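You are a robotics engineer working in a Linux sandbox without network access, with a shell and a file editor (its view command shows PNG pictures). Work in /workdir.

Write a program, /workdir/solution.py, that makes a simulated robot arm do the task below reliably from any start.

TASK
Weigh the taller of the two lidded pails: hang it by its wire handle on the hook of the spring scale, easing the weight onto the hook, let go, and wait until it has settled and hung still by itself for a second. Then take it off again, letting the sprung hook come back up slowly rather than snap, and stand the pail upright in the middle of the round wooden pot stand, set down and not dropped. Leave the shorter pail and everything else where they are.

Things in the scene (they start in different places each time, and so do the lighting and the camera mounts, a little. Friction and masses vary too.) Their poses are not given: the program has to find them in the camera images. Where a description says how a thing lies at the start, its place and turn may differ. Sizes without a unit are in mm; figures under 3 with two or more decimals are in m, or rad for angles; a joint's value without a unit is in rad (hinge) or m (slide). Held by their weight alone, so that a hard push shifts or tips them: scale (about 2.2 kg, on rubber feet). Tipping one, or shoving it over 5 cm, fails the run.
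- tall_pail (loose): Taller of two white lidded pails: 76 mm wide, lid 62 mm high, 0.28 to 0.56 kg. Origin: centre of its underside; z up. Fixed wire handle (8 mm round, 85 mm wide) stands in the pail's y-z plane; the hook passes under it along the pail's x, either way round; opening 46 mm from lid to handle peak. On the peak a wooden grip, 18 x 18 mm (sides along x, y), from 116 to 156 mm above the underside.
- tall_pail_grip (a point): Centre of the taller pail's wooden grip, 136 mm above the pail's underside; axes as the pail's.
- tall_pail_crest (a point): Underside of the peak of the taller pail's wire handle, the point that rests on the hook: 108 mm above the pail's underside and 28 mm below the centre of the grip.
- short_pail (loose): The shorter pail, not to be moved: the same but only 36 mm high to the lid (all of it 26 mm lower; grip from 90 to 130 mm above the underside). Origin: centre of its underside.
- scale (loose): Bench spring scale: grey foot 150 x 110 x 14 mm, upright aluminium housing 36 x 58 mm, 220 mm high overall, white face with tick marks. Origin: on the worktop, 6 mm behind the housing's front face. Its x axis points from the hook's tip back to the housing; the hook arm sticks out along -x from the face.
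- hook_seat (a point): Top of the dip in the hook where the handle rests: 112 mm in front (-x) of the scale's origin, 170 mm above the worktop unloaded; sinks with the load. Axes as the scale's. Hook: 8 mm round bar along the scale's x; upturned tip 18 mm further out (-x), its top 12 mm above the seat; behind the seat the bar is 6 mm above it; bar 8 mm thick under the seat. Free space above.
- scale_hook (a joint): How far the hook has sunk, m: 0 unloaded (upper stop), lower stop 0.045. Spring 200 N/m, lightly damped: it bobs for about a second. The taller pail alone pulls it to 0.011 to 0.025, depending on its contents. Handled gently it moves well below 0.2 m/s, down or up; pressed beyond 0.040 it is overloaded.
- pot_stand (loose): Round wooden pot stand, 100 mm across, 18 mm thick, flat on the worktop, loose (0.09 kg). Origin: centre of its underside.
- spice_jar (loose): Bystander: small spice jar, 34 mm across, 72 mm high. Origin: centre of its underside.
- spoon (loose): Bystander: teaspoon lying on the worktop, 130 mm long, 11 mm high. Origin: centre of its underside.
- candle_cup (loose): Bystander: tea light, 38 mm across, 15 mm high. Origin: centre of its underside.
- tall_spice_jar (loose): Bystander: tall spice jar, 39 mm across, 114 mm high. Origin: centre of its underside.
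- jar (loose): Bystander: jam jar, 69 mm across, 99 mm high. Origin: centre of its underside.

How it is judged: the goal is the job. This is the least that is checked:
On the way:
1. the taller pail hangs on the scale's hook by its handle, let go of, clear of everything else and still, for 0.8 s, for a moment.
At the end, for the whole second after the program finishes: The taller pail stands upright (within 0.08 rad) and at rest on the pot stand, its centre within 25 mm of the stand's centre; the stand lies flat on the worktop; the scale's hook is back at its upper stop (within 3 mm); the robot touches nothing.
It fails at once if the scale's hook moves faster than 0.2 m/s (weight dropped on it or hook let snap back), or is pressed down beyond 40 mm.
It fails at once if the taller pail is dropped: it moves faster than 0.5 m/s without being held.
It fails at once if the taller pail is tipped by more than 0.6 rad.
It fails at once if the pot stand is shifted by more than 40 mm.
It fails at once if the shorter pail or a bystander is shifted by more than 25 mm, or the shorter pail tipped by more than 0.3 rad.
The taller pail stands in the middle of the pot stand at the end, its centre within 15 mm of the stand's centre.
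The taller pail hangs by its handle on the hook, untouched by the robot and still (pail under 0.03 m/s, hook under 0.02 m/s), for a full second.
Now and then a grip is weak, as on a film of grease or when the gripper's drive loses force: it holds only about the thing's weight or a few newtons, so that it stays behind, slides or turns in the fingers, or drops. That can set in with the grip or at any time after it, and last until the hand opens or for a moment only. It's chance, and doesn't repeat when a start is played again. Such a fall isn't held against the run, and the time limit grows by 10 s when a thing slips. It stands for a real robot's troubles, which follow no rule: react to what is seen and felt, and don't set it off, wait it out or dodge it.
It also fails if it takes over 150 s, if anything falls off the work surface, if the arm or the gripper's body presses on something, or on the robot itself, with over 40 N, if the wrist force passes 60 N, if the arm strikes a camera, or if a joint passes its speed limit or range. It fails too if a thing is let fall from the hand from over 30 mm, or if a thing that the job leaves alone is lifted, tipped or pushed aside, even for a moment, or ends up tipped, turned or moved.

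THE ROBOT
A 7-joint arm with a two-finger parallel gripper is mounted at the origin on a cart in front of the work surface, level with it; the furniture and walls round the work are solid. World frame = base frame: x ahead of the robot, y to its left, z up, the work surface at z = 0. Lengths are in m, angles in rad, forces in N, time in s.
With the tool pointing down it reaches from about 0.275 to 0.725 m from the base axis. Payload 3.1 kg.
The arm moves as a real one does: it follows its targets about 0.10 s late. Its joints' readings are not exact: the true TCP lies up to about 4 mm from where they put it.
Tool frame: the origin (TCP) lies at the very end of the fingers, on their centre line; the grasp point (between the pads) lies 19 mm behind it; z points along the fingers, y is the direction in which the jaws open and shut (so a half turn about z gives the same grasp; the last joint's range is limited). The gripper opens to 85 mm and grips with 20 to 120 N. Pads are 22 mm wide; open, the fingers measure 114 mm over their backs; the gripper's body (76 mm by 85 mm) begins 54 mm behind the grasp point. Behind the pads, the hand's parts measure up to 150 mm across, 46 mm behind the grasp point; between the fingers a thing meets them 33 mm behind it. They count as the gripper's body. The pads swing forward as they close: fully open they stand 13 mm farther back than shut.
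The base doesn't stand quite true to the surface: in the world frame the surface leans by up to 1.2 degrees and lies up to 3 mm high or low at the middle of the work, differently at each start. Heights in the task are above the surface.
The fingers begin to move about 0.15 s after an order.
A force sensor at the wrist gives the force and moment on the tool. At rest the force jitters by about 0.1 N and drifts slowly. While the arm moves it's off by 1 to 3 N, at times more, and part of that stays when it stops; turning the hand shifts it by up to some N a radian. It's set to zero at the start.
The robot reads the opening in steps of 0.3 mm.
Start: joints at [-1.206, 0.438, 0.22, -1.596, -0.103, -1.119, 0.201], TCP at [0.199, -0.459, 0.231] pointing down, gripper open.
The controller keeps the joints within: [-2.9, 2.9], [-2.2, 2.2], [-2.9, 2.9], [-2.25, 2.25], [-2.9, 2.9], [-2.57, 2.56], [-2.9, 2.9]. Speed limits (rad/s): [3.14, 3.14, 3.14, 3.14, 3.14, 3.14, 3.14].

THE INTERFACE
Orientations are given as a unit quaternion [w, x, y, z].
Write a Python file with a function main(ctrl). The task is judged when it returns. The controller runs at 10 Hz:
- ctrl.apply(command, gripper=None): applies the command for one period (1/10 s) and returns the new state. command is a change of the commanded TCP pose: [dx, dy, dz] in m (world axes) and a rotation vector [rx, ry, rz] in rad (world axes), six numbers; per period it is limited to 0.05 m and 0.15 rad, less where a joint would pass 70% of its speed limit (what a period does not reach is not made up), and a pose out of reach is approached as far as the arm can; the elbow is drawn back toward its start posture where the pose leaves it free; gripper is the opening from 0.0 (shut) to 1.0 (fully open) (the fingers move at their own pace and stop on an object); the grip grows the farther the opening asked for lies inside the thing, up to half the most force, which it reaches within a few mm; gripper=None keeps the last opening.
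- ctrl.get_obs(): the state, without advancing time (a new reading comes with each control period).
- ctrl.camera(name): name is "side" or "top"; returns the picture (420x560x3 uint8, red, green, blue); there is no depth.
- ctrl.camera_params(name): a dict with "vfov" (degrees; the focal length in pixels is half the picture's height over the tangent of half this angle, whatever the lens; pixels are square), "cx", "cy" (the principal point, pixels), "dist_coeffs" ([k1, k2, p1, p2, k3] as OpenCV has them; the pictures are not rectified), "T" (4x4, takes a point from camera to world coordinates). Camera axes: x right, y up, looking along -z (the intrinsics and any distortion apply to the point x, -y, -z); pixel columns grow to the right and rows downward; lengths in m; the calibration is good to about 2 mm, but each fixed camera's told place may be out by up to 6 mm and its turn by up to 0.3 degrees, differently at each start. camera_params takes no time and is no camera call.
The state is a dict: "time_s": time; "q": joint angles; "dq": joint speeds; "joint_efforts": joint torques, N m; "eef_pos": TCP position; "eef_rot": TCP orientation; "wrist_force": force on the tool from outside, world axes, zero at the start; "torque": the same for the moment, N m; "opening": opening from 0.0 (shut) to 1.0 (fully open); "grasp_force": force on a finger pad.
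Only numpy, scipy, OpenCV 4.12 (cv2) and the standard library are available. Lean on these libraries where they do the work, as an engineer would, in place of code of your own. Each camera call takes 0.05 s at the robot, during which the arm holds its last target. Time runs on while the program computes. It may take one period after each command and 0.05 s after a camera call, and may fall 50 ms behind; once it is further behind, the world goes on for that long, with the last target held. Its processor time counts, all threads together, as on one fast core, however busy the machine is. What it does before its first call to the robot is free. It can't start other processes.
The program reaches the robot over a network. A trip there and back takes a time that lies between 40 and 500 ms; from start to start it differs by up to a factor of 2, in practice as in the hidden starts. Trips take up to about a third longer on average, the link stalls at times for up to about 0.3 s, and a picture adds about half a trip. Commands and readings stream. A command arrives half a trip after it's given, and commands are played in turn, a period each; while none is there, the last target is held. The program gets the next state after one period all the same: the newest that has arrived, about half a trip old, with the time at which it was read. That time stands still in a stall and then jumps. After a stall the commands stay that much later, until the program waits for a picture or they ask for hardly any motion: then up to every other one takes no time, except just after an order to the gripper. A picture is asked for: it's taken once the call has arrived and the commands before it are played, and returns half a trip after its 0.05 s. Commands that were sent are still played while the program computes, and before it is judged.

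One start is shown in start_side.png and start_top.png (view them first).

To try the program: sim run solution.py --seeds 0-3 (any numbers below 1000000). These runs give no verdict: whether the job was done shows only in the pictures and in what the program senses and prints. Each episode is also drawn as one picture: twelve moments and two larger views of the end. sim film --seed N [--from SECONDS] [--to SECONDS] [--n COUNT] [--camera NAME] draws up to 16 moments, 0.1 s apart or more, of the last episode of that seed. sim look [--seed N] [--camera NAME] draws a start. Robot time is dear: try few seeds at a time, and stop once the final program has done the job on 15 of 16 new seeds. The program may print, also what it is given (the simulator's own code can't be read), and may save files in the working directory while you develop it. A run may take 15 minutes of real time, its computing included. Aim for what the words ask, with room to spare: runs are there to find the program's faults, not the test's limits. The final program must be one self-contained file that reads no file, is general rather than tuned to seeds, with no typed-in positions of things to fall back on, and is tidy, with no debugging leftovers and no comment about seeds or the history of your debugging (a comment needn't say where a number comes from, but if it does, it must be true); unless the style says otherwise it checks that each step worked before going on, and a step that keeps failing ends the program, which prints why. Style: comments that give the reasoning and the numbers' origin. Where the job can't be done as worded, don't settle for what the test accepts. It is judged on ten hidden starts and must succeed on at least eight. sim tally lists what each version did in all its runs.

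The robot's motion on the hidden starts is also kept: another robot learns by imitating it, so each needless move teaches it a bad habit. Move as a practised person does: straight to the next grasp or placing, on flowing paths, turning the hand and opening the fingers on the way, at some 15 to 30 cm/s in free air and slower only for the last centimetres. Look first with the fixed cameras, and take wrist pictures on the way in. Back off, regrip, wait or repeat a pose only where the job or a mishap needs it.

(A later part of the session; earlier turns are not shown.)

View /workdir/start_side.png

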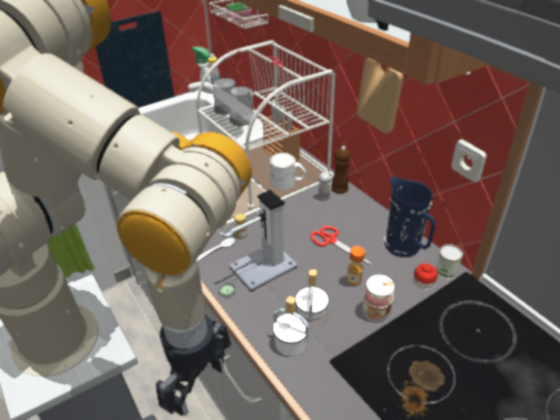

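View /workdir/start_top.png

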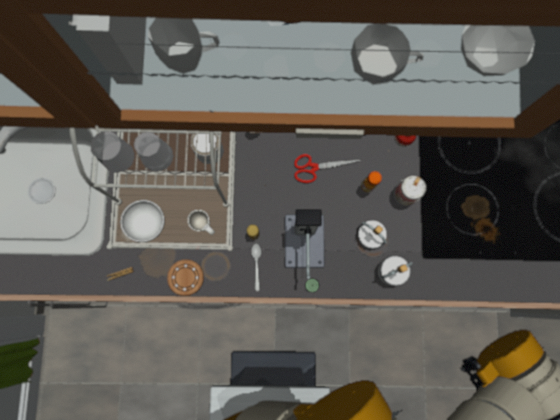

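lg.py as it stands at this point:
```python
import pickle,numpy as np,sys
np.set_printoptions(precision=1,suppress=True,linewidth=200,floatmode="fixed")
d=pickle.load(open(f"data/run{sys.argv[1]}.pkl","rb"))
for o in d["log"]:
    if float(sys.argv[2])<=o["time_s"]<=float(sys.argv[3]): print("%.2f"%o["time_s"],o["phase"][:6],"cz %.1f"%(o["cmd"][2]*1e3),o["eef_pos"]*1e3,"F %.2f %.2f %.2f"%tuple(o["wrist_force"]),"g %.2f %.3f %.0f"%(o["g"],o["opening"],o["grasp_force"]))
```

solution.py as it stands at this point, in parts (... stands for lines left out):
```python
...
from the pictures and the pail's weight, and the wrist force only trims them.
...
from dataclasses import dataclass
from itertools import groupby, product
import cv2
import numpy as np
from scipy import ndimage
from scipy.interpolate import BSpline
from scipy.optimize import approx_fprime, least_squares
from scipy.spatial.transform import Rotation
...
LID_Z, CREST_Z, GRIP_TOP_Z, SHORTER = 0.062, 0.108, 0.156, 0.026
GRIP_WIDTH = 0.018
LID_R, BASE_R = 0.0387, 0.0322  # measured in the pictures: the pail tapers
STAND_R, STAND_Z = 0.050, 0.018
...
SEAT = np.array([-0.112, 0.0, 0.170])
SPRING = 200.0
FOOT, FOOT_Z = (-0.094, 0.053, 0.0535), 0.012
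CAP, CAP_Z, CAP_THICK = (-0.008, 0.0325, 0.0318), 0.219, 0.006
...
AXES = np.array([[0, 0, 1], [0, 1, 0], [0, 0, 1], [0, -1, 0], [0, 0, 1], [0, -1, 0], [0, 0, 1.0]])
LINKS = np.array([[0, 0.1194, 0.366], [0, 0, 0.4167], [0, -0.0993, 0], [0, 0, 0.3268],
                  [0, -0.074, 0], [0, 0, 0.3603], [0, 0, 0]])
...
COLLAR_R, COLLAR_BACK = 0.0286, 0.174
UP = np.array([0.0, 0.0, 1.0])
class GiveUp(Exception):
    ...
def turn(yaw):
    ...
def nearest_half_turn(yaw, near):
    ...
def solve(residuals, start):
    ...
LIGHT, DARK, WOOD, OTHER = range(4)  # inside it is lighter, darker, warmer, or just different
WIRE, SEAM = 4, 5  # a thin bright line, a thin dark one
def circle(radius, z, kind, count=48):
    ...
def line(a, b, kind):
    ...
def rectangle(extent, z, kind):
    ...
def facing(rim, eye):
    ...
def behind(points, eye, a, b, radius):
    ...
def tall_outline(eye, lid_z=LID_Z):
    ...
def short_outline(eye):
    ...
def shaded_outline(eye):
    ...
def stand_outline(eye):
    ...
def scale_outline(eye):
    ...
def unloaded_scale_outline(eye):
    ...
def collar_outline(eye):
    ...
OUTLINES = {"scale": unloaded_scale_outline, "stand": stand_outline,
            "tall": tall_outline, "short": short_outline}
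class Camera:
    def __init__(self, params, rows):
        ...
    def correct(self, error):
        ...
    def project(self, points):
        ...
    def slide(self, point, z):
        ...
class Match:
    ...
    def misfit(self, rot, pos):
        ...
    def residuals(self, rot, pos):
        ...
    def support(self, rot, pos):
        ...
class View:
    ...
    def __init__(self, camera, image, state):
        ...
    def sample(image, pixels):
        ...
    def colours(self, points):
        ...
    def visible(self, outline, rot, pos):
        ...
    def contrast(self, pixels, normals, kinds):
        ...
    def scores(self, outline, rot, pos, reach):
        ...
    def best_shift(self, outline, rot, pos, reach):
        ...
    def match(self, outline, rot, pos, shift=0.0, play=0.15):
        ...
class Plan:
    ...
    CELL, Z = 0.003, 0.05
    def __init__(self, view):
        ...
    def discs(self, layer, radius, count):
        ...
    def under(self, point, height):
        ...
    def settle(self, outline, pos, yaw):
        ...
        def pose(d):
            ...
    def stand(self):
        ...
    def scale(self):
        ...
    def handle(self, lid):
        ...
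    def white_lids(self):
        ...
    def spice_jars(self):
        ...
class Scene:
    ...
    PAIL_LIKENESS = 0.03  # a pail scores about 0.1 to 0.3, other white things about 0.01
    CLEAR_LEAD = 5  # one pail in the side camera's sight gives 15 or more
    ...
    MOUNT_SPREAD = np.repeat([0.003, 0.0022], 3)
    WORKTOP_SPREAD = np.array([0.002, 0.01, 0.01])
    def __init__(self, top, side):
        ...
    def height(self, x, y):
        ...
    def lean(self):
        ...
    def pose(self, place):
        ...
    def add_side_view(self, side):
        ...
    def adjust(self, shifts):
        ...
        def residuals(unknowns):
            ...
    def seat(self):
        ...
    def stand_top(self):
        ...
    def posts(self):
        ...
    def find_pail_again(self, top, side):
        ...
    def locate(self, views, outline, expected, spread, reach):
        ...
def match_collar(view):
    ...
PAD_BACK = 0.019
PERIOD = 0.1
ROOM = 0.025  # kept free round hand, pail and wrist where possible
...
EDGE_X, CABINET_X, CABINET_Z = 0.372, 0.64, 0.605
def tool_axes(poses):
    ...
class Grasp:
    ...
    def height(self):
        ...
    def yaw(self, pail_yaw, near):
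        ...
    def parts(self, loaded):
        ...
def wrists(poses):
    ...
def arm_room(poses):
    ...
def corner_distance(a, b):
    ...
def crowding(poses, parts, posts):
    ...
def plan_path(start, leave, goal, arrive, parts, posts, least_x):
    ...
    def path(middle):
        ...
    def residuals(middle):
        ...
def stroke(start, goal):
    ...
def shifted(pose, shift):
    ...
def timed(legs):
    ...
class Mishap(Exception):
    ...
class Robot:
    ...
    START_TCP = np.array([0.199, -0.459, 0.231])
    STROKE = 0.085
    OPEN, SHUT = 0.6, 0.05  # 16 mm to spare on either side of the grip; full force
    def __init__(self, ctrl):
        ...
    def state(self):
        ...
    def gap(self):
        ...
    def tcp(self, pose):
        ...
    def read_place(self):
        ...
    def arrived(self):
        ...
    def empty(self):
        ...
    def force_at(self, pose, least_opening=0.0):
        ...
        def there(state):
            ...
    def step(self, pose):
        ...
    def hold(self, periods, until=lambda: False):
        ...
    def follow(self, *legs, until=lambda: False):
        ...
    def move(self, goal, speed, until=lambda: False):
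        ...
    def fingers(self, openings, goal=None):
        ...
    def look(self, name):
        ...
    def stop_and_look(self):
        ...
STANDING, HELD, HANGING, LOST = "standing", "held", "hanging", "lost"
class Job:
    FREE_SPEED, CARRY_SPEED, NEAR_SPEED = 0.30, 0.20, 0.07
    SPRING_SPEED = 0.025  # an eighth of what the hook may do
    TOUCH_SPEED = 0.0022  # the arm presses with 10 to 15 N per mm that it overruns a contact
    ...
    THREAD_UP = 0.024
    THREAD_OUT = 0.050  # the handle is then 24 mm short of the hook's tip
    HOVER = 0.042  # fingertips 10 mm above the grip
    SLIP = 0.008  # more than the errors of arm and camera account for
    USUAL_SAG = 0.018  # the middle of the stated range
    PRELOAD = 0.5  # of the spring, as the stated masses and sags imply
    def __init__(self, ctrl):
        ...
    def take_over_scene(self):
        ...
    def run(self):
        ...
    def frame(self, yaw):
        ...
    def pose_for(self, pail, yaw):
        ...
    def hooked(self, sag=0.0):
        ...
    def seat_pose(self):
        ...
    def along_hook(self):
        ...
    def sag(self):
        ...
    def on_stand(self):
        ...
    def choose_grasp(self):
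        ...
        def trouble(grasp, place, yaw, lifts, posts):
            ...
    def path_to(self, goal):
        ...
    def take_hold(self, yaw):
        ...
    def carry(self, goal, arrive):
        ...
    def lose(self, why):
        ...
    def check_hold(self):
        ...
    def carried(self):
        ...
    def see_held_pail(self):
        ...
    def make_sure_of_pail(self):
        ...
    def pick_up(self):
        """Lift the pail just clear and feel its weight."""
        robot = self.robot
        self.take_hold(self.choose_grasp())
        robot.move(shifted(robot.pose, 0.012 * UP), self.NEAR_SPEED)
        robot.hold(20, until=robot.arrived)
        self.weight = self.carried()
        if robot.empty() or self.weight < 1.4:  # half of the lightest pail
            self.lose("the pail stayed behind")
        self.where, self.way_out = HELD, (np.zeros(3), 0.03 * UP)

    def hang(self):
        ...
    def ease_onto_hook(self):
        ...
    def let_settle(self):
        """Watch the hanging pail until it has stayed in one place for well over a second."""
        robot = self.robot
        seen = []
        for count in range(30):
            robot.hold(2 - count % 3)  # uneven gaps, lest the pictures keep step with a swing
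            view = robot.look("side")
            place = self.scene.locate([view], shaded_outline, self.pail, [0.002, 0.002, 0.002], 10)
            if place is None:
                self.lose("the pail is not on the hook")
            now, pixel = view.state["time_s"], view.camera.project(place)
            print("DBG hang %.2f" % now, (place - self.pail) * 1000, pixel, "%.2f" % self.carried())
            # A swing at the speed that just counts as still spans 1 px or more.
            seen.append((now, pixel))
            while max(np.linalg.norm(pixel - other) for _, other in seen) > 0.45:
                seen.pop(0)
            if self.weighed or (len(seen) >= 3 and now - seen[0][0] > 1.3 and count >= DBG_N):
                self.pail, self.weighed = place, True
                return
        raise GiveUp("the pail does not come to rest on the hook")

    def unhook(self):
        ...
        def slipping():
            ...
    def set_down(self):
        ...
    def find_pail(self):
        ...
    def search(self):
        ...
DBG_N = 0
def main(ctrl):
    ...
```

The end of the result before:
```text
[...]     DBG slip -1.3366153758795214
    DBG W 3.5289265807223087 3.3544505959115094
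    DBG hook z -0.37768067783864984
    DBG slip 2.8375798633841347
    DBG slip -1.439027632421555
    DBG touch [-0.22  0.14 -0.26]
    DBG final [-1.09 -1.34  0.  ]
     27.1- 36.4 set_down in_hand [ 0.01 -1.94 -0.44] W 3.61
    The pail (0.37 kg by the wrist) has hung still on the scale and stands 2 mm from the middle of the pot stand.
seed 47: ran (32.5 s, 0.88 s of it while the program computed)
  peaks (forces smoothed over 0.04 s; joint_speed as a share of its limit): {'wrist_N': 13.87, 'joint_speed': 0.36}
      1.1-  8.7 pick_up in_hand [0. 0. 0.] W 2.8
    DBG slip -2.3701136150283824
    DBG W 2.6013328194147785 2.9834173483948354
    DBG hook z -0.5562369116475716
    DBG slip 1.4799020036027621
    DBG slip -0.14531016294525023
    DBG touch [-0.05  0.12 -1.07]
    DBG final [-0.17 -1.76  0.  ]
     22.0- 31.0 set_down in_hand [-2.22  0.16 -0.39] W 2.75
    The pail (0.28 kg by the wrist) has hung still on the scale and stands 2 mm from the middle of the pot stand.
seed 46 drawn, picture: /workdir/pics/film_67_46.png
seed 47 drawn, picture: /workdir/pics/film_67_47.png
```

```bash
cd /workdir; python3 lg.py 46 7.2 8.5; sim film --seed 17 --from 7.6 --to 9.8 --n 12
```

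View /workdir/pics/film_65_17.png

```text
7.20 pick_u cz 120.0 [489.2 202.2 119.3] F -2.18 -0.72 5.09 g 0.05 0.201 60
7.28 pick_u cz 123.2 [489.1 202.2 119.3] F -2.12 -0.79 3.75 g 0.05 0.201 59
7.39 pick_u cz 127.2 [489.2 202.2 119.3] F -2.20 -0.06 3.45 g 0.05 0.201 59
7.50 pick_u cz 130.2 [489.2 202.2 119.3] F -2.53 -0.51 4.38 g 0.05 0.201 59
7.58 pick_u cz 131.0 [489.2 202.2 119.3] F -2.48 -0.19 4.58 g 0.05 0.201 59
7.61 pick_u cz 131.0 [489.2 202.2 119.3] F -2.33 -0.47 4.83 g 0.05 0.201 59
7.81 pick_u cz 131.0 [489.3 202.2 119.3] F -2.47 -0.63 5.38 g 0.05 0.201 59
7.91 pick_u cz 131.0 [489.2 202.3 119.4] F -1.13 -1.09 -1.66 g 0.05 0.201 59
7.94 pick_u cz 131.0 [489.1 202.5 119.4] F -1.08 -0.99 -3.43 g 0.05 0.201 58
8.01 pick_u cz 131.0 [489.3 203.1 120.0] F -1.27 -0.31 -3.43 g 0.05 0.201 58
8.18 pick_u cz 131.0 [488.6 202.4 125.0] F -1.00 0.41 -4.28 g 0.05 0.201 59
8.28 pick_u cz 131.0 [489.6 202.6 129.4] F -0.34 -0.55 -1.58 g 0.05 0.207 26
8.41 find_p cz 131.0 [489.4 202.5 130.8] F -0.37 -0.09 -3.59 g 0.60 0.198 62
8.46 find_p cz 131.0 [489.2 202.4 131.0] F -0.36 -0.11 -3.70 g 0.60 0.198 62
picture: /workdir/pics/part_1_17.png
```

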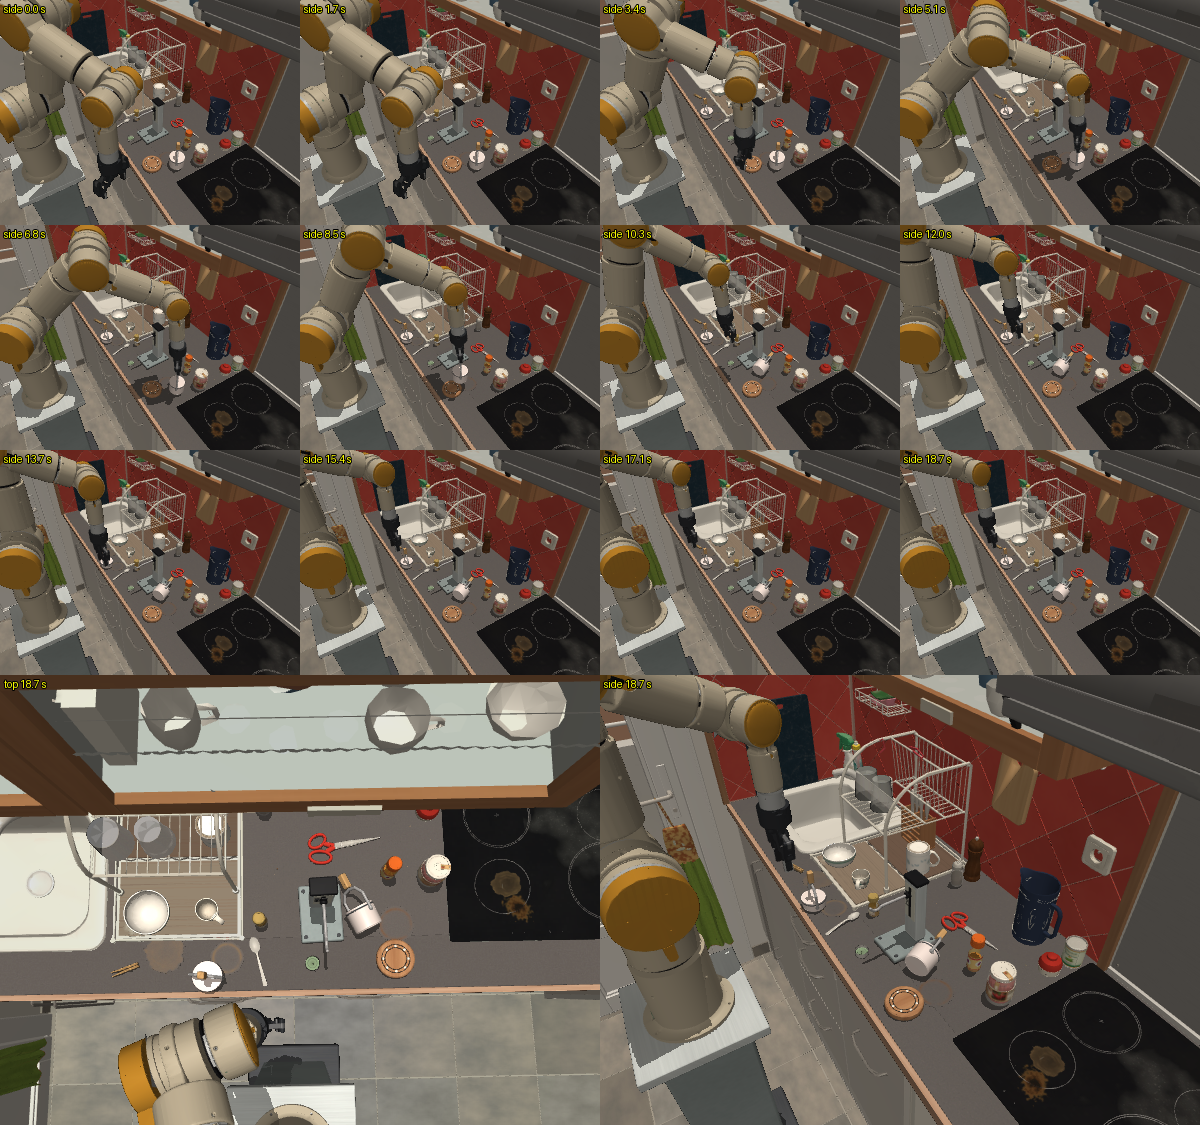

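```bash
cd /workdir; python3 - <<'E'
import re
s=open("p2.py").read()
a=s.index("        robot.move(shifted(robot.pose, 0.012 * UP)");b=s.index("        self.where, self.way_out = HELD, (np.zeros")
s=s[:a]+'''        down = robot.pose
        robot.move(shifted(down, 0.012 * UP), self.NEAR_SPEED)
        robot.hold(20, until=robot.arrived)
        # The lightest pail weighs 2.7 N; while the arm brakes, a reading can be 2 N short.
        if not robot.hold(5, until=lambda: self.carried() > 1.8):
            if not robot.empty():
                robot.move(down, self.NEAR_SPEED / 3, until=lambda: self.carried() < -5)
            self.lose("the pail stayed behind")
        self.weight = self.carried()
'''+s[b:]
s=s.replace('''            if not robot.empty():
                robot.move(down, self.NEAR_SPEED / 3, until=lambda: self.carried() < -5)
''','').replace("        down = robot.pose\n        robot.move(shifted(down, 0.012","        robot.move(shifted(robot.pose, 0.012")
open("p2.py","w").write(s)
E
cat > fin.py <<'E'
import re
s=open("p1.py").read()+open("p2.py").read()
s=re.sub(r' *print\("DBG.*\n','',s).replace(" and count >= DBG_N","").replace("DBG_N = 0\n\n\n","")
assert "DBG" not in s
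open("solution.py","w").write(s)
E
python3 fin.py; awk 'length>104{print FILENAME":"FNR}' solution.py; sed -n '1,60p;255,500p' solution.py
```

```bash
cd /workdir; sleep 2; sed -n '/^class Job/,$p' solution.py
```

```text
solution.py:554
"""Weigh the taller pail on the spring scale, then stand it on the pot stand.

Seeing: the things are found in the top picture, then their outlines are fitted
to the edges in both pictures, together with the cameras' mounting errors and
the worktop's lean. The collar of the gripper is fitted too, which ties the
pictures to the arm's own coordinates.

Moving: free paths are splines bent round what stands on the worktop. Readings
come up to 0.8 s after the command that caused them, so contacts are predicted
from the pictures and the pail's weight, and the wrist force only trims them.

Units are m, rad, N and s. Sizes are the task's unless marked as measured.
"""
from dataclasses import dataclass
from itertools import groupby, product

import cv2
import numpy as np
from scipy import ndimage
from scipy.interpolate import BSpline
from scipy.optimize import approx_fprime, least_squares
from scipy.spatial.transform import Rotation

# Taller pail, heights above its underside. The shorter one is SHORTER lower.
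LID_Z, CREST_Z, GRIP_TOP_Z, SHORTER = 0.062, 0.108, 0.156, 0.026
GRIP_WIDTH = 0.018
LID_R, BASE_R = 0.0387, 0.0322  # measured in the pictures: the pail tapers
STAND_R, STAND_Z = 0.050, 0.018

# Scale, in its own frame. The extents (x from, x to, half width) of its foot
# and its black cap, and the cap's thickness, were measured in the pictures.
SEAT = np.array([-0.112, 0.0, 0.170])
SPRING = 200.0
FOOT, FOOT_Z = (-0.094, 0.053, 0.0535), 0.012
CAP, CAP_Z, CAP_THICK = (-0.008, 0.0325, 0.0318), 0.219, 0.006

# Arm: each joint's axis and the offset that follows it, fitted to logged joint
# and TCP readings.
AXES = np.array([[0, 0, 1], [0, 1, 0], [0, 0, 1], [0, -1, 0], [0, 0, 1], [0, -1, 0], [0, 0, 1.0]])
LINKS = np.array([[0, 0.1194, 0.366], [0, 0, 0.4167], [0, -0.0993, 0], [0, 0, 0.3268],
                  [0, -0.074, 0], [0, 0, 0.3603], [0, 0, 0]])
# Where the grey flange meets the black gripper; measured in the pictures.
COLLAR_R, COLLAR_BACK = 0.0286, 0.174

UP = np.array([0.0, 0.0, 1.0])


class GiveUp(Exception):
    """The job cannot go on; the message says why."""


def turn(yaw):
    """Rotation matrix about the vertical."""
    c, s = np.cos(yaw), np.sin(yaw)
    return np.array([[c, -s, 0], [s, c, 0], [0, 0, 1]])


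def nearest_half_turn(yaw, near):
    """Pail and gripper are the same after a half turn: the equal of yaw closest to near."""
    return near + (yaw - near + np.pi / 2) % np.pi - np.pi / 2
        step, ridge = inside - outside, (middle - (inside + outside) / 2)[..., 0]
        groove = (np.minimum(inside, outside) - middle)[..., 0]
        return np.select([kinds == kind for kind in (LIGHT, DARK, WOOD, OTHER, WIRE, SEAM)],
                         [step[..., 0], -step[..., 0], step[..., 1],
                          np.linalg.norm(step * [1, 1, 2], axis=-1), ridge, 2 * groove])

    def scores(self, outline, rot, pos, reach):
        """Evidence for the outline at each shift of up to `reach` pixels, and those shifts."""
        rows, pixels, normals = self.visible(outline, rot, pos)
        steps = np.arange(-reach, reach + 1.0)
        shifts = np.dstack(np.meshgrid(steps, steps))
        if not len(rows):
            return np.zeros(shifts.shape[:2]), shifts
        # Contrast along the outline is clutter, not an edge of it.
        across, along = (self.contrast(pixels + shifts[:, :, None], way, rows[:, 6])
                         for way in (normals, normals[:, ::-1] * [-1, 1]))
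        return np.tanh(across / (20 + 3 * np.abs(along))).sum(-1), shifts

    def best_shift(self, outline, rot, pos, reach):
        scores, shifts = self.scores(outline, rot, pos, reach)
        return shifts.reshape(-1, 2)[scores.argmax()]

    def match(self, outline, rot, pos, shift=0.0, play=0.15):
        """Find the edge within 2.5 px of each sample, to a fraction of a pixel."""
        rows, pixels, normals = self.visible(outline, rot, pos)
        if len(rows) < 15:  # too little in sight to tell it from other things
            return Match(self.camera, rows[:0, :3], pixels[:0], normals[:0], np.eye(0))
        pixels = pixels + shift
        steps = np.arange(-2.5, 2.6, 0.5)
        contrast = self.contrast(pixels + steps[:, None, None] * normals, normals, rows[:, 6])
        peak = np.clip(contrast.argmax(0), 1, len(steps) - 2)
        before, top, after = (contrast[peak + k, np.arange(len(rows))] for k in (-1, 0, 1))
        found = (top > 8) & (top > before) & (top > after)
        vertex = (after - before) / np.maximum(2 * (2 * top - before - after), 1e-6)
        offsets = (steps[peak] + 0.5 * vertex)[found]
        rows, pixels, normals = rows[found], pixels[found], normals[found]
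        # An edge is good to about 0.3 px, and one far from where it was expected
        # may be a stray. Light and blur also swell or shift a whole outline, which
        # no number of samples averages away.
        covariance = (np.diag(0.3 ** 2 + (0.6 * offsets) ** 2)
                      + 0.3 ** 2 * (rows[:, 6:] == rows[:, 6]) + play ** 2 * normals @ normals.T)
        return Match(self.camera, rows[:, :3], pixels + offsets[:, None] * normals, normals,
                     np.linalg.inv(np.linalg.cholesky(covariance)))


# ------------------------------------------------------------ finding things

class Plan:
    """The top picture redrawn as a map of all that the arm can reach."""
    CELL, Z = 0.003, 0.05

    def __init__(self, view):
        self.view = view
        x, y = np.meshgrid(np.arange(0.25, 0.82, self.CELL), np.arange(-0.56, 0.56, self.CELL))
        self.points = np.dstack([x, y, np.full_like(x, self.Z)])
        self.rgb = view.colours(self.points)
        self.light = self.rgb.min(2)
        self.warm = (self.rgb[..., 0] - self.rgb[..., 2]) / (self.rgb.max(2) + 30)

    def discs(self, layer, radius, count):
        """The places where a disc stands out most from all sides of its surroundings."""
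        size = int((radius + 0.012) / self.CELL)
        x, y = np.mgrid[-size:size + 1, -size:size + 1] * self.CELL
        r = np.hypot(x, y)
        ring = (r > radius + 0.004) & (r < radius + 0.012)
        masks = [r < radius - 0.002] + [ring & side for side in (x > 0, x < 0, y > 0, y < 0)]
        inside, *around = (cv2.filter2D(layer, -1, mask / mask.sum()) for mask in masks)
        score = inside - np.max(around, 0)
        peaks = zip(*np.nonzero(score == ndimage.maximum_filter(score, 17)))
        peaks = sorted(peaks, key=lambda cell: -score[cell])[:count]
        return [(self.points[cell], score[cell]) for cell in peaks]

    def under(self, point, height):
        """The worktop point under something seen at `point` that is `height` high."""
        return self.view.camera.slide(point, height) - height * UP

    def settle(self, outline, pos, yaw):
        """Fit a thing's place and turn to the top picture alone; it may lean with the worktop."""
        def pose(d):
            return (cv2.Rodrigues(d[2:] * [0.01, 0.01, 0.1])[0] @ rot,
                    pos + [0.01 * d[0], 0.01 * d[1], 0])

        rot = turn(yaw)
        for shift in self.view.best_shift(outline, rot, pos, 4), 0.0, 0.0, 0.0:
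            match = self.view.match(outline, rot, pos, shift)
            rot, pos = pose(solve(lambda d: np.r_[d, match.residuals(*pose(d))], np.zeros(5)))
        return match.support(rot, pos), pos, np.arctan2(rot[1, 0], rot[0, 0])

    def stand(self):
        fits = [self.settle(stand_outline, self.under(point, STAND_Z), 0.0)
                for point, _ in self.discs(self.warm, STAND_R, 6)]
        support, pos, _ = max(fits, key=lambda fit: fit[0])
        if support < 24:  # half of its rim
            raise GiveUp("the pot stand is not to be seen")
        return np.r_[pos[:2], 0.0]

    def scale(self):
        """Let foot, cap and hook vote for every place and turn; no one of them is always clear."""
        rows = unloaded_scale_outline(UP)[::2]
        pad = 40  # cells from the scale's origin to its farthest sample
        maps = {}
        for kind in LIGHT, DARK, WIRE:  # each part in a map at its own height
            height = rows[rows[:, 6] == kind, 2].max()
            light = self.view.colours(self.points + (height - self.Z) * UP).min(2)
            if kind == WIRE:
                ridge = np.tanh(ndimage.white_tophat(light, 6) / 20)
                maps[kind] = np.pad(ndimage.gaussian_filter(ridge, 0.7), pad)
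            else:
                slope = ndimage.gaussian_filter(light, 1.2, (0, 1)) \
                    + 1j * ndimage.gaussian_filter(light, 1.2, (1, 0))
                slope /= np.abs(slope) + 3  # a faint edge counts nearly as a strong one
                maps[kind] = np.pad(slope if kind == LIGHT else -slope, pad)
        down, across = self.light.shape
        tries = []
        for yaw in np.arange(-np.pi, np.pi, 0.08):
            cells = np.rint(rows[:, :3] @ turn(yaw).T / self.CELL).astype(int) + pad
            votes = np.zeros_like(self.light)
            for (x, y, _), (tx, ty, _), kind in zip(cells, rows[:, 3:6] @ turn(yaw).T, rows[:, 6]):
                window = maps[kind][y:y + down, x:x + across]
                votes += window if kind == WIRE else (window * complex(tx, -ty)).imag
            tries.append((votes.max(), self.points.reshape(-1, 3)[votes.argmax()] * [1, 1, 0], yaw))
        fits = [self.settle(unloaded_scale_outline, pos, yaw)
                for _, pos, yaw in sorted(tries, key=lambda one: -one[0])[:4]]
        support, pos, yaw = max(fits, key=lambda fit: fit[0])
        if support < 48:  # half of its outline
            raise GiveUp("the scale is not to be seen")
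        return np.r_[pos[:2], yaw]

    def handle(self, lid):
        """The pail's yaw, from the dark line of its handle over the lid, and that line's depth."""
        yaws = np.arange(-np.pi / 2, np.pi / 2, 0.02)
        rots = np.array([turn(yaw).T for yaw in yaws])
        y = np.linspace(-0.040, 0.040, 41)
        z = np.interp(np.abs(y), [0, 0.022, 0.0425], [0.050, 0.042, 0.020])  # measured arch
        points = np.array([lid + np.c_[0 * y + x, y, z] @ rots for x in (-0.007, 0, 0.007)])
        left, wire, right = np.log(self.view.colours(points).mean(-1) + 10)
        eye = self.view.camera.eye
        backdrop = eye + (points - eye) * (lid[2] - eye[2]) / (points[..., 2:] - eye[2])
        use = (np.linalg.norm(backdrop - lid, axis=-1) < LID_R - 0.002).all(0)
        use &= ~behind(points[1].reshape(-1, 3), eye, lid + 0.054 * UP, lid + 0.094 * UP,
                       0.013).reshape(use.shape)
        # Capped, so that a line that runs the whole way beats a short, deep shadow.
        depth = (np.tanh(((left + right) / 2 - wire) / 0.3) * use).sum(1) / (use.sum(1) + 1)
        depth = ndimage.gaussian_filter1d(depth, 3, mode="wrap")
        return yaws[depth.argmax()], depth.max()

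    def white_lids(self):
        """White discs of a lid's size as (likeness to a pail, place, yaw), likeliest first."""
        lids = []
        for point, score in self.discs(self.light / np.median(self.light), LID_R, 6):
            support, pos, _ = self.settle(tall_outline, self.under(point, LID_Z), 0.0)
            yaw, depth = self.handle(pos + LID_Z * UP)
            red, _, blue = self.view.colours(pos + np.outer([0.145, GRIP_TOP_Z], UP)).mean(0)
            wood = max((red - blue) / (red + 30), 0.0)
            if score > 0.25:
                lids.append(((support / 48) ** 2 * depth * wood, pos, yaw))
        return sorted(lids, key=lambda lid: -lid[0])

    def spice_jars(self):
        """Obstacles (x, y, radius, height): the tall jar's lid is orange, the small one's yellow."""
        jars = []
        for point, score in self.discs(self.warm, 0.018, 6):
            red, green, blue = self.view.colours(point + circle(0.010, 0, WOOD, 8)[:, :3]).T
            if score > 0.2 and (blue < 0.6 * red).all() and (green > blue + 0.15 * red).all():
                radius, height = (0.017, 0.072) if (green > 0.7 * red).all() else (0.020, 0.114)
                jars.append((*self.under(point, height)[:2], radius, height))
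        return jars


class Scene:
    """Where the things stand: `places` holds (x, y, yaw) on the leaning worktop."""
    PAIL_LIKENESS = 0.03  # a pail scores about 0.1 to 0.3, other white things about 0.01
    CLEAR_LEAD = 5  # one pail in the side camera's sight gives 15 or more
    # Expected size of each unknown, about 0.4 of its stated bound: a camera's
    # shift and turn, and the worktop's height and two slopes.
    MOUNT_SPREAD = np.repeat([0.003, 0.0022], 3)
    WORKTOP_SPREAD = np.array([0.002, 0.01, 0.01])

    def __init__(self, top, side):
        plan = Plan(top)
        self.cameras = top.camera, side.camera
        self.errors = np.zeros(15)  # the two mounts and the worktop, in units of their spread
        self.places = {"scale": plan.scale(), "stand": plan.stand()}
        lids = plan.white_lids()
        if len(lids) < 2 or lids[1][0] < self.PAIL_LIKENESS:
            raise GiveUp("two pails are not to be seen")
        # Any other white lid is taken for the jam jar's. A "jar" found on one of the
        # known things is only a part of that thing.
        jars = plan.spice_jars() + [(*plan.under(pos + LID_Z * UP, 0.099)[:2], 0.035, 0.099)
                                    for _, pos, _ in lids[2:]]
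        rot, pos = self.pose(self.places["scale"])
        known = [(pos - 0.02 * rot[:, 0], 0.075), (self.places["stand"], 0.055),
                 (lids[0][1], 0.045), (lids[1][1], 0.045)]
        self.jars = [jar for jar in jars
                     if all(np.hypot(*(jar[:2] - at[:2])) > size for at, size in known)]
        self.lids = [(pos + LID_Z * UP, yaw) for _, pos, yaw in lids[:2]]
        self.views = [top]
        self.add_side_view(side)

    def height(self, x, y):
        """Of the worktop; (0.5, 0) is the middle of the arm's reach."""
        return (self.errors[12:] * self.WORKTOP_SPREAD) @ [1, x - 0.5, y]

    def lean(self):
        """Rotation from upright in the arm's frame to upright on the worktop."""
        _, slope_x, slope_y = self.errors[12:] * self.WORKTOP_SPREAD
        return cv2.Rodrigues(np.array([slope_y, -slope_x, 0]))[0]

    def pose(self, place):
        x, y, yaw = place
        return self.lean() @ turn(yaw), np.array([x, y, self.height(x, y)])

    def add_side_view(self, side):
        """Decide which pail is the taller, then fit everything to all the pictures.

        From the side 26 mm of height are about 8 px. The mounts' errors shift
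        all things by nearly the same few pixels, so each of the two choices is
        scored at its best common shift.
        """
        choices = []
        for lids in self.lids, self.lids[::-1]:
            places = dict(self.places)
            for name, (lid, yaw), z in zip(("tall", "short"), lids, (LID_Z, LID_Z - SHORTER)):
                places[name] = np.r_[self.cameras[0].slide(lid, z)[:2], yaw]
            maps = {}
            for name, place in places.items():
                maps[name], shifts = side.scores(OUTLINES[name], *self.pose(place), 9)
            total = sum(ndimage.maximum_filter(scores, 5) for scores in maps.values())
            shifts = shifts.reshape(-1, 2)
            near = np.abs(shifts - shifts[total.argmax()]).max(1) <= 2
            choices.append((total.max(), places,
                            {name: shifts[near][maps[name].ravel()[near].argmax()] for name in maps}))
        (other, _, _), (best, self.places, shifts) = sorted(choices, key=lambda choice: choice[0])
        self.lead = best - other
        self.views.append(side)
        self.adjust({(side, name): shift for name, shift in shifts.items()})
        for _ in range(3):
            self.adjust({})

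    def adjust(self, shifts):
        """One round of matching edges and fitting mounts, worktop and places to them."""
        names = list(self.places)
        start = np.array([self.places[name] for name in names])
        # Only the scale's outline shows a yaw; the others are round.
        spread = [(0.03, 0.03, 0.1 * (name == "scale")) for name in names]
        matches = [(name, view.match(OUTLINES[name], *self.pose(self.places[name]),
```

```text
class Job:
    FREE_SPEED, CARRY_SPEED, NEAR_SPEED = 0.30, 0.20, 0.07
    SPRING_SPEED = 0.025  # an eighth of what the hook may do
    TOUCH_SPEED = 0.0022  # the arm presses with 10 to 15 N per mm that it overruns a contact
    # The hook reaches from 8 mm below its seat to 12 mm above. With the crest 24 mm
    # above the seat, the handle's 46 mm opening leaves 12 mm over it and 14 mm under it.
    THREAD_UP = 0.024
    THREAD_OUT = 0.050  # the handle is then 24 mm short of the hook's tip
    HOVER = 0.042  # fingertips 10 mm above the grip
    SLIP = 0.008  # more than the errors of arm and camera account for
    USUAL_SAG = 0.018  # the middle of the stated range
    PRELOAD = 0.5  # of the spring, as the stated masses and sags imply

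    def __init__(self, ctrl):
        self.robot = Robot(ctrl)
        self.scene = Scene(self.robot.look("top"), self.robot.look("side"))
        self.take_over_scene()
        self.where, self.weighed = STANDING, False
        self.grasp = None
        self.hook_yaw = self.stand_yaw = None  # of the hand
        self.in_hand = None  # from the grasp point to the pail's underside, turning with the hand
        self.way_out = None  # how the next carry begins: a straight shift, then a heading
        self.weight = self.empty_force = None

    def take_over_scene(self):
        self.pail = self.scene.pose(self.scene.places["tall"])[1]
        self.pail_yaw = self.scene.places["tall"][2]
        # A pail held square to the arm's base, not plumb, would swing when let go.
        self.robot.lean = self.scene.lean()

    def run(self):
        self.make_sure_of_pail()
        mishaps = 0
        while not (self.weighed and self.where == STANDING and self.on_stand()):
            try:
                if self.where == LOST:
                    self.find_pail()
                elif self.where == STANDING:
                    self.pick_up()
                elif self.where == HANGING:
                    self.let_settle()
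                    self.unhook()
                elif self.weighed:
                    self.set_down()
                else:
                    self.hang()
            except Mishap as mishap:
                mishaps += 1
                if mishaps > 4:
                    raise GiveUp(f"{mishap}, after four other mishaps") from None
                print(f"Trying again: {mishap}.")

    # Poses

    def frame(self, yaw):
        return self.robot.lean @ turn(yaw)

    def pose_for(self, pail, yaw):
        """The hand pose that brings the held pail's underside to a place."""
        return np.r_[pail - self.frame(yaw) @ self.in_hand, yaw, self.grasp.tilt]

    def hooked(self, sag=0.0):
        """The pail's underside when its handle lies in the hook's seat."""
        return self.scene.seat() - (CREST_Z + sag) * self.robot.lean[:, 2]

    def seat_pose(self):
        return self.pose_for(self.hooked(), self.hook_yaw)

    def along_hook(self):
        return self.frame(self.scene.places["scale"][2])[:, 0]

    def sag(self):
        return (self.weight - self.PRELOAD) / SPRING

    def on_stand(self):
        off = self.pail - self.scene.stand_top()
        return np.hypot(*off[:2]) < 0.010 and abs(off[2]) < 0.008

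    def choose_grasp(self):
        """The plainest grasp, with the least turning, that has room at pail, hook and stand.

        Leaning the hand back keeps the wrist out from under the cabinet.
        """
        posts, scale_yaw = self.scene.posts(), self.scene.places["scale"][2]
        threading = [self.hooked(-self.THREAD_UP) - out * self.along_hook()
                     for out in (0, self.THREAD_OUT)]

        def trouble(grasp, place, yaw, lifts, posts):
            poses = np.array([np.r_[place + (grasp.height + lift) * UP, yaw, grasp.tilt]
                              for lift in lifts])
            x, y, _ = wrists(poses)[0][0]
            twist = abs(yaw - np.arctan2(y, x) - 0.2) + grasp.tilt  # bounds the last joint's angle
            return 300 * crowding(poses, grasp.parts(False), posts).max() + 20 * max(twist - 2.5, 0)

        options = []
        for across, tilt in product((False, True), (0.0, 0.1, 0.2, 0.3, 0.4)):
            grasp = Grasp(across, tilt)
            at_stand = [(trouble(grasp, self.scene.stand_top(), yaw, (0, self.HOVER), posts), yaw)
                        for yaw in scale_yaw + np.arange(-6, 7) * np.pi / 8]
            for yaw in {grasp.yaw(self.pail_yaw, scale_yaw + side) for side in (-0.6, 0.6)}:
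                hook_yaw = grasp.yaw(scale_yaw, (yaw + scale_yaw) / 2)
                cost, stand_yaw = min((cost + abs(end - hook_yaw), end) for cost, end in at_stand)
                cost += (trouble(grasp, self.pail, yaw, (0, self.HOVER + 0.02), posts)
                         + sum(trouble(grasp, at, hook_yaw, (0,), posts[:0]) for at in threading)
                         + 0.3 * abs(yaw - self.robot.pose[3]) + abs(hook_yaw - yaw)
                         + 3 * tilt + 2.5 * across)
                options.append((cost, grasp, yaw, hook_yaw, stand_yaw))
        _, self.grasp, yaw, self.hook_yaw, self.stand_yaw = min(options, key=lambda one: one[0])
        self.in_hand = -self.grasp.height * UP
        return yaw

    # Moves

    def path_to(self, goal):
        """The path of the empty hand to a pose that it comes down on."""
        pail = (*self.pail[:2], 0, self.pail[2] + GRIP_TOP_Z, 0.013)
        return plan_path(self.robot.pose, np.zeros(3), goal, -0.02 * UP, self.grasp.parts(False),
                         np.vstack([self.scene.posts(), pail]), 0.0)

    def take_hold(self, yaw):
        """Bring the open hand down over the grip, unless it is there already, and shut it."""
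        robot = self.robot
        # The jaws will centre the grip where they did before, if that has been seen.
        self.in_hand = np.array([0, self.in_hand[1], -self.grasp.height])
        goal = self.pose_for(self.pail, yaw)
        hover = shifted(goal, self.HOVER * UP)
        robot.opening = robot.OPEN
        if np.hypot(*(goal - robot.pose)[:2]) > 0.03:
            robot.follow((self.path_to(hover), self.FREE_SPEED), (stroke(hover, goal), self.NEAR_SPEED))
        elif np.linalg.norm(goal - robot.pose) > 0.008:
            robot.move(goal, self.NEAR_SPEED)
        # Not in one go, so that the first pad to touch does not knock the pail.
        robot.fingers([0.5, 0.4, 0.32, 0.26, 0.21, robot.SHUT], goal)
        robot.hold(20, until=lambda: robot.gap < 1.3 * GRIP_WIDTH)
        firm = robot.hold(8, until=lambda: robot.state["grasp_force"] > 15)
        if robot.empty() or robot.gap > 1.3 * GRIP_WIDTH:
            self.lose("the fingers missed the grip")
        if not firm:
            self.lose("the fingers do not press")
        self.empty_force = robot.force_at(robot.pose, least_opening=0.33)

    def carry(self, goal, arrive):
        """Take the pail to a pose, keeping it over the worktop where that can be done."""
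        robot = self.robot
        shift, heading = self.way_out
        start = shifted(robot.pose, shift)
        path = plan_path(start, heading, goal, arrive, self.grasp.parts(True), self.scene.posts(),
                         EDGE_X + LID_R)
        legs = [(stroke(robot.pose, start), 2 * self.NEAR_SPEED)] if shift.any() else []
        robot.follow(*legs, (path, self.CARRY_SPEED), until=robot.empty)
        self.check_hold()

    def lose(self, why):
        self.where = LOST
        raise Mishap(why)

    def check_hold(self):
        if self.robot.empty():
            self.lose("the pail slipped out of the hand")

    def carried(self):
        """The share of the pail's weight, in N, that is on the hand by the latest reading."""
        return self.empty_force - self.robot.state["wrist_force"][2]

    def see_held_pail(self):
        """Measure how the pail sits in the hand; returns how much lower it looks than before."""
        robot = self.robot
        for _ in range(3):
            view = robot.stop_and_look()
            self.check_hold()
            frame = self.frame(robot.pose[3])
            expected = robot.read_place() + frame @ self.in_hand
            seen = self.scene.locate([view], shaded_outline, expected, [0.002, 0.002, 0.02], 13)
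            if seen is None:
                continue
            # From the side, lower looks like nearer. Up to 5 mm that is mostly the sideways
            # error of arm and grasp; what is too much for that must be a slip.
            lower = expected[2] - seen[2]
            slid = np.interp(lower, [-0.005, 0.005, 0.012, 0.042], [-0.0015, 0.0015, 0.010, 0.040])
            seen = view.camera.slide(seen, expected[2] - slid)
            self.in_hand = self.in_hand + (seen - expected) @ frame
            return lower
        raise GiveUp("the pail is not to be seen upright in the hand")

    # Steps

    def make_sure_of_pail(self):
        """If the arm hid both pails from the side camera, look again from over the likelier one."""
        if self.scene.lead < Scene.CLEAR_LEAD:
            yaw = self.choose_grasp()
            over = shifted(self.pose_for(self.pail, yaw), self.HOVER * UP)
            self.robot.opening = self.robot.OPEN
            self.robot.follow((self.path_to(over), self.FREE_SPEED))
            self.scene.add_side_view(self.robot.stop_and_look())
            self.take_over_scene()

    def pick_up(self):
        """Lift the pail just clear and feel its weight."""
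        robot = self.robot
        self.take_hold(self.choose_grasp())
        robot.move(shifted(robot.pose, 0.012 * UP), self.NEAR_SPEED)
        robot.hold(20, until=robot.arrived)
        # The lightest pail weighs 2.7 N; while the arm brakes, a reading can be 2 N short.
        if not robot.hold(5, until=lambda: self.carried() > 1.8):
            self.lose("the pail stayed behind")
        self.weight = self.carried()
        self.where, self.way_out = HELD, (np.zeros(3), 0.03 * UP)

    def hang(self):
        robot, along = self.robot, self.along_hook()
        lifted, up = robot.pose, self.THREAD_UP * UP
        self.carry(shifted(self.seat_pose(), up - self.THREAD_OUT * along), 0.01 * along)
        slid = self.see_held_pail() > self.SLIP
        looked, seat = robot.pose, self.seat_pose()
        lined_up = shifted(seat, up - 0.7 * self.THREAD_OUT * along)
        robot.follow((stroke(looked, lined_up), self.NEAR_SPEED),
                     (stroke(lined_up, shifted(seat, up)), self.NEAR_SPEED), until=robot.empty)
        self.check_hold()
        # Travel and turning shift the force sensor's zero, so the weight is taken from
        # the first lift, unless the pail slid and may not have left the worktop then.
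        self.weight = self.empty_force - robot.force_at(looked if slid else lifted)
        self.empty_force = robot.force_at(looked) + self.weight
        self.ease_onto_hook()

    def ease_onto_hook(self):
        """Lower the pail until the spring bears all of it, then let go.

        However late it is, a reading with the spring partly loaded tells at which
        height that will be.
        """
        robot = self.robot
        seat_z = self.seat_pose()[2]
        goal, guesses = seat_z - self.sag(), []
        lowest, highest = goal - 0.014, robot.pose[2]  # not enough to overload the hook
        for _ in range(70):
            stride = PERIOD * self.SPRING_SPEED * (2 if robot.pose[2] > seat_z + 0.008 else 1)
            to_go = np.clip(goal, lowest, highest) - robot.pose[2]
            robot.step(shifted(robot.pose, np.clip(0.6 * to_go, -stride, stride) * UP))
            self.check_hold()
            read_z = robot.read_place()[2]
            if self.carried() < self.weight - 1.2:  # more than the sensor errs in a slow move
                guesses.append(read_z - self.carried() / SPRING)
            elif abs(goal - read_z) < 0.002:  # the hook is lower than it looked
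                goal, guesses = goal - 0.006, []
            else:
                guesses = []
            if len(guesses) >= 3:
                goal = np.median(guesses[-5:])
                if abs(goal - robot.pose[2]) < 0.001 and abs(goal - read_z) < 0.004:
                    break
        else:
            raise GiveUp("the hook did not take the pail's weight")
        # The pads part by 1 mm a period at first: if the pail is not quite plumb, it
        # leans after one of them instead of starting to swing.
        robot.fingers([*(robot.gap + np.arange(-0.001, 0.0065, 0.001)) / robot.STROKE, 0.4, robot.OPEN])
        self.pail, self.where = self.hooked(self.sag()), HANGING

    def let_settle(self):
        """Watch the hanging pail until it has stayed in one place for well over a second."""
        robot = self.robot
        seen = []
        for count in range(30):
            robot.hold(2 - count % 3)  # uneven gaps, lest the pictures keep step with a swing
            view = robot.look("side")
            place = self.scene.locate([view], shaded_outline, self.pail, [0.002, 0.002, 0.002], 10)
            if place is None:
                self.lose("the pail is not on the hook")
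            now, pixel = view.state["time_s"], view.camera.project(place)
            # A swing at the speed that just counts as still spans 1 px or more.
            seen.append((now, pixel))
            while max(np.linalg.norm(pixel - other) for _, other in seen) > 0.45:
                seen.pop(0)
            if self.weighed or (len(seen) >= 3 and now - seen[0][0] > 1.3):
                self.pail, self.weighed = place, True
                return
        raise GiveUp("the pail does not come to rest on the hook")

    def unhook(self):
        """Lift so slowly that the hook follows the handle up to its stop."""
        def slipping():
            # The hand must take over the weight as fast as the spring gives it up,
            # give or take 3 mm and the sensor's error.
            due = min(SPRING * (robot.read_place()[2] - start_z - 0.003), self.weight)
            shortfalls.append(due - self.carried())
            return robot.empty() or np.mean(shortfalls[-3:]) > 1.0

        robot, shortfalls = self.robot, []
        loaded = self.empty_force - self.weight
        self.take_hold(self.hook_yaw)
        self.weight = self.empty_force - loaded  # now that the empty hand has been felt here
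        start_z = robot.pose[2]
        rise = self.seat_pose()[2] + self.THREAD_UP - start_z
        stopped = robot.move(shifted(robot.pose, rise * UP), self.SPRING_SPEED, until=slipping)
        if self.see_held_pail() > self.SLIP or stopped:
            self.ease_onto_hook()
            raise Mishap("the pail slid in the fingers")
        along = self.along_hook()
        out = self.seat_pose()[:3] + self.THREAD_UP * UP - 0.8 * self.THREAD_OUT * along
        self.where, self.way_out = HELD, (out - robot.pose[:3], -0.015 * along)

    def set_down(self):
        robot, top = self.robot, self.scene.stand_top()
        # Stop higher than the pail can have slid in the fingers, and look before going on.
        self.carry(self.pose_for(top + self.HOVER * UP, self.stand_yaw), -0.01 * UP)
        # The contact is predicted to within about 2.5 mm, less well if the pail may have slid.
        doubt = np.clip(self.see_held_pail() + 0.003, 0.0045, 0.009)
        loaded, down = robot.force_at(robot.pose), self.pose_for(top, self.stand_yaw)
        near = shifted(down, doubt * UP)
        landed = robot.follow(
            (stroke(robot.pose, near), self.NEAR_SPEED),
            (stroke(near, shifted(down, -0.015 * UP)), self.TOUCH_SPEED),
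            until=lambda: robot.state["wrist_force"][2] - loaded > 2.2)  # most of the lightest pail
        self.check_hold()
        if not landed:
            raise GiveUp("the pail did not meet the pot stand")
        # The commands have run on past the contact: take that back while letting go.
        robot.opening = robot.OPEN
        robot.step(np.r_[robot.pose[:2], robot.read_place()[2] + 0.0005, robot.pose[3:]])
        robot.hold(2)
        robot.move(shifted(robot.pose, self.HOVER * UP), 2 * self.NEAR_SPEED)
        seen = self.scene.locate([robot.look("side")], shaded_outline, top, [0.01, 0.01, 0], 10)
        if seen is None:
            self.lose("the pail is not to be seen on the pot stand")
        self.pail, self.where = seen, STANDING
        self.pail_yaw = self.grasp.yaw(robot.pose[3], 0.0)

    def find_pail(self):
        """After a slip: see whether the pail is right under the hand, or else draw back and search."""
        robot, scene = self.robot, self.scene
        robot.fingers([robot.OPEN] * 3)
        view = robot.stop_and_look()
        x, y = robot.pose[:2]
        rests = [(HANGING, self.hooked(self.USUAL_SAG), [0.002, 0.002, 0.007]),
                 (STANDING, scene.stand_top(), [0.01, 0.01, 0]),
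                 (STANDING, np.array([x, y, scene.height(x, y)]), [0.01, 0.01, 0])]
        for where, rest, spread in rests:
            fall = robot.pose[2] - self.grasp.height - rest[2]
            # After a longer fall a standing pail may have turned, which only the top camera sees.
            if np.hypot(x - rest[0], y - rest[1]) < 0.012 and (where == HANGING or fall < 0.035):
                seen = scene.locate([view], shaded_outline, rest, spread, 5)
                if seen is not None:
                    self.pail, self.where = seen, where
                    self.pail_yaw = self.grasp.yaw(robot.pose[3], 0.0)
                    return
        self.search()

    def search(self):
        """Look from in front of the worktop, out of both cameras' way."""
        robot, scene = self.robot, self.scene
        first = np.array([EDGE_X - 0.06, robot.pose[1], 0.29])
        for spot in first, turn(0.5) @ first:  # from the second, the arm's shadow falls elsewhere
            bearing = np.arctan2(spot[1], spot[0])
            clear = np.r_[spot, np.clip(robot.pose[3], bearing - 2, bearing + 2), 0.0]
            robot.follow((plan_path(robot.pose, 0.04 * UP, clear, np.zeros(3), self.grasp.parts(False),
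                                    scene.posts(), 0.0), self.FREE_SPEED))
            side = robot.stop_and_look()
            found = scene.find_pail_again(robot.look("top"), side)
            if found:
                self.pail, self.pail_yaw = found
                hanging = np.linalg.norm(self.pail - self.hooked(self.USUAL_SAG)) < 0.02
                self.where = HANGING if hanging else STANDING
                return
        raise GiveUp("the pail has fallen and is not to be seen upright anywhere")


def main(ctrl):
    try:
        job = Job(ctrl)
        job.run()
        off = np.hypot(*(job.pail - job.scene.stand_top())[:2])
        print(f"The pail ({job.weight / 9.81:.2f} kg by the wrist) has hung still on the scale "
              f"and stands {1000 * off:.0f} mm from the middle of the pot stand.")
    except GiveUp as reason:
        print(f"Giving up: {reason}.")
```

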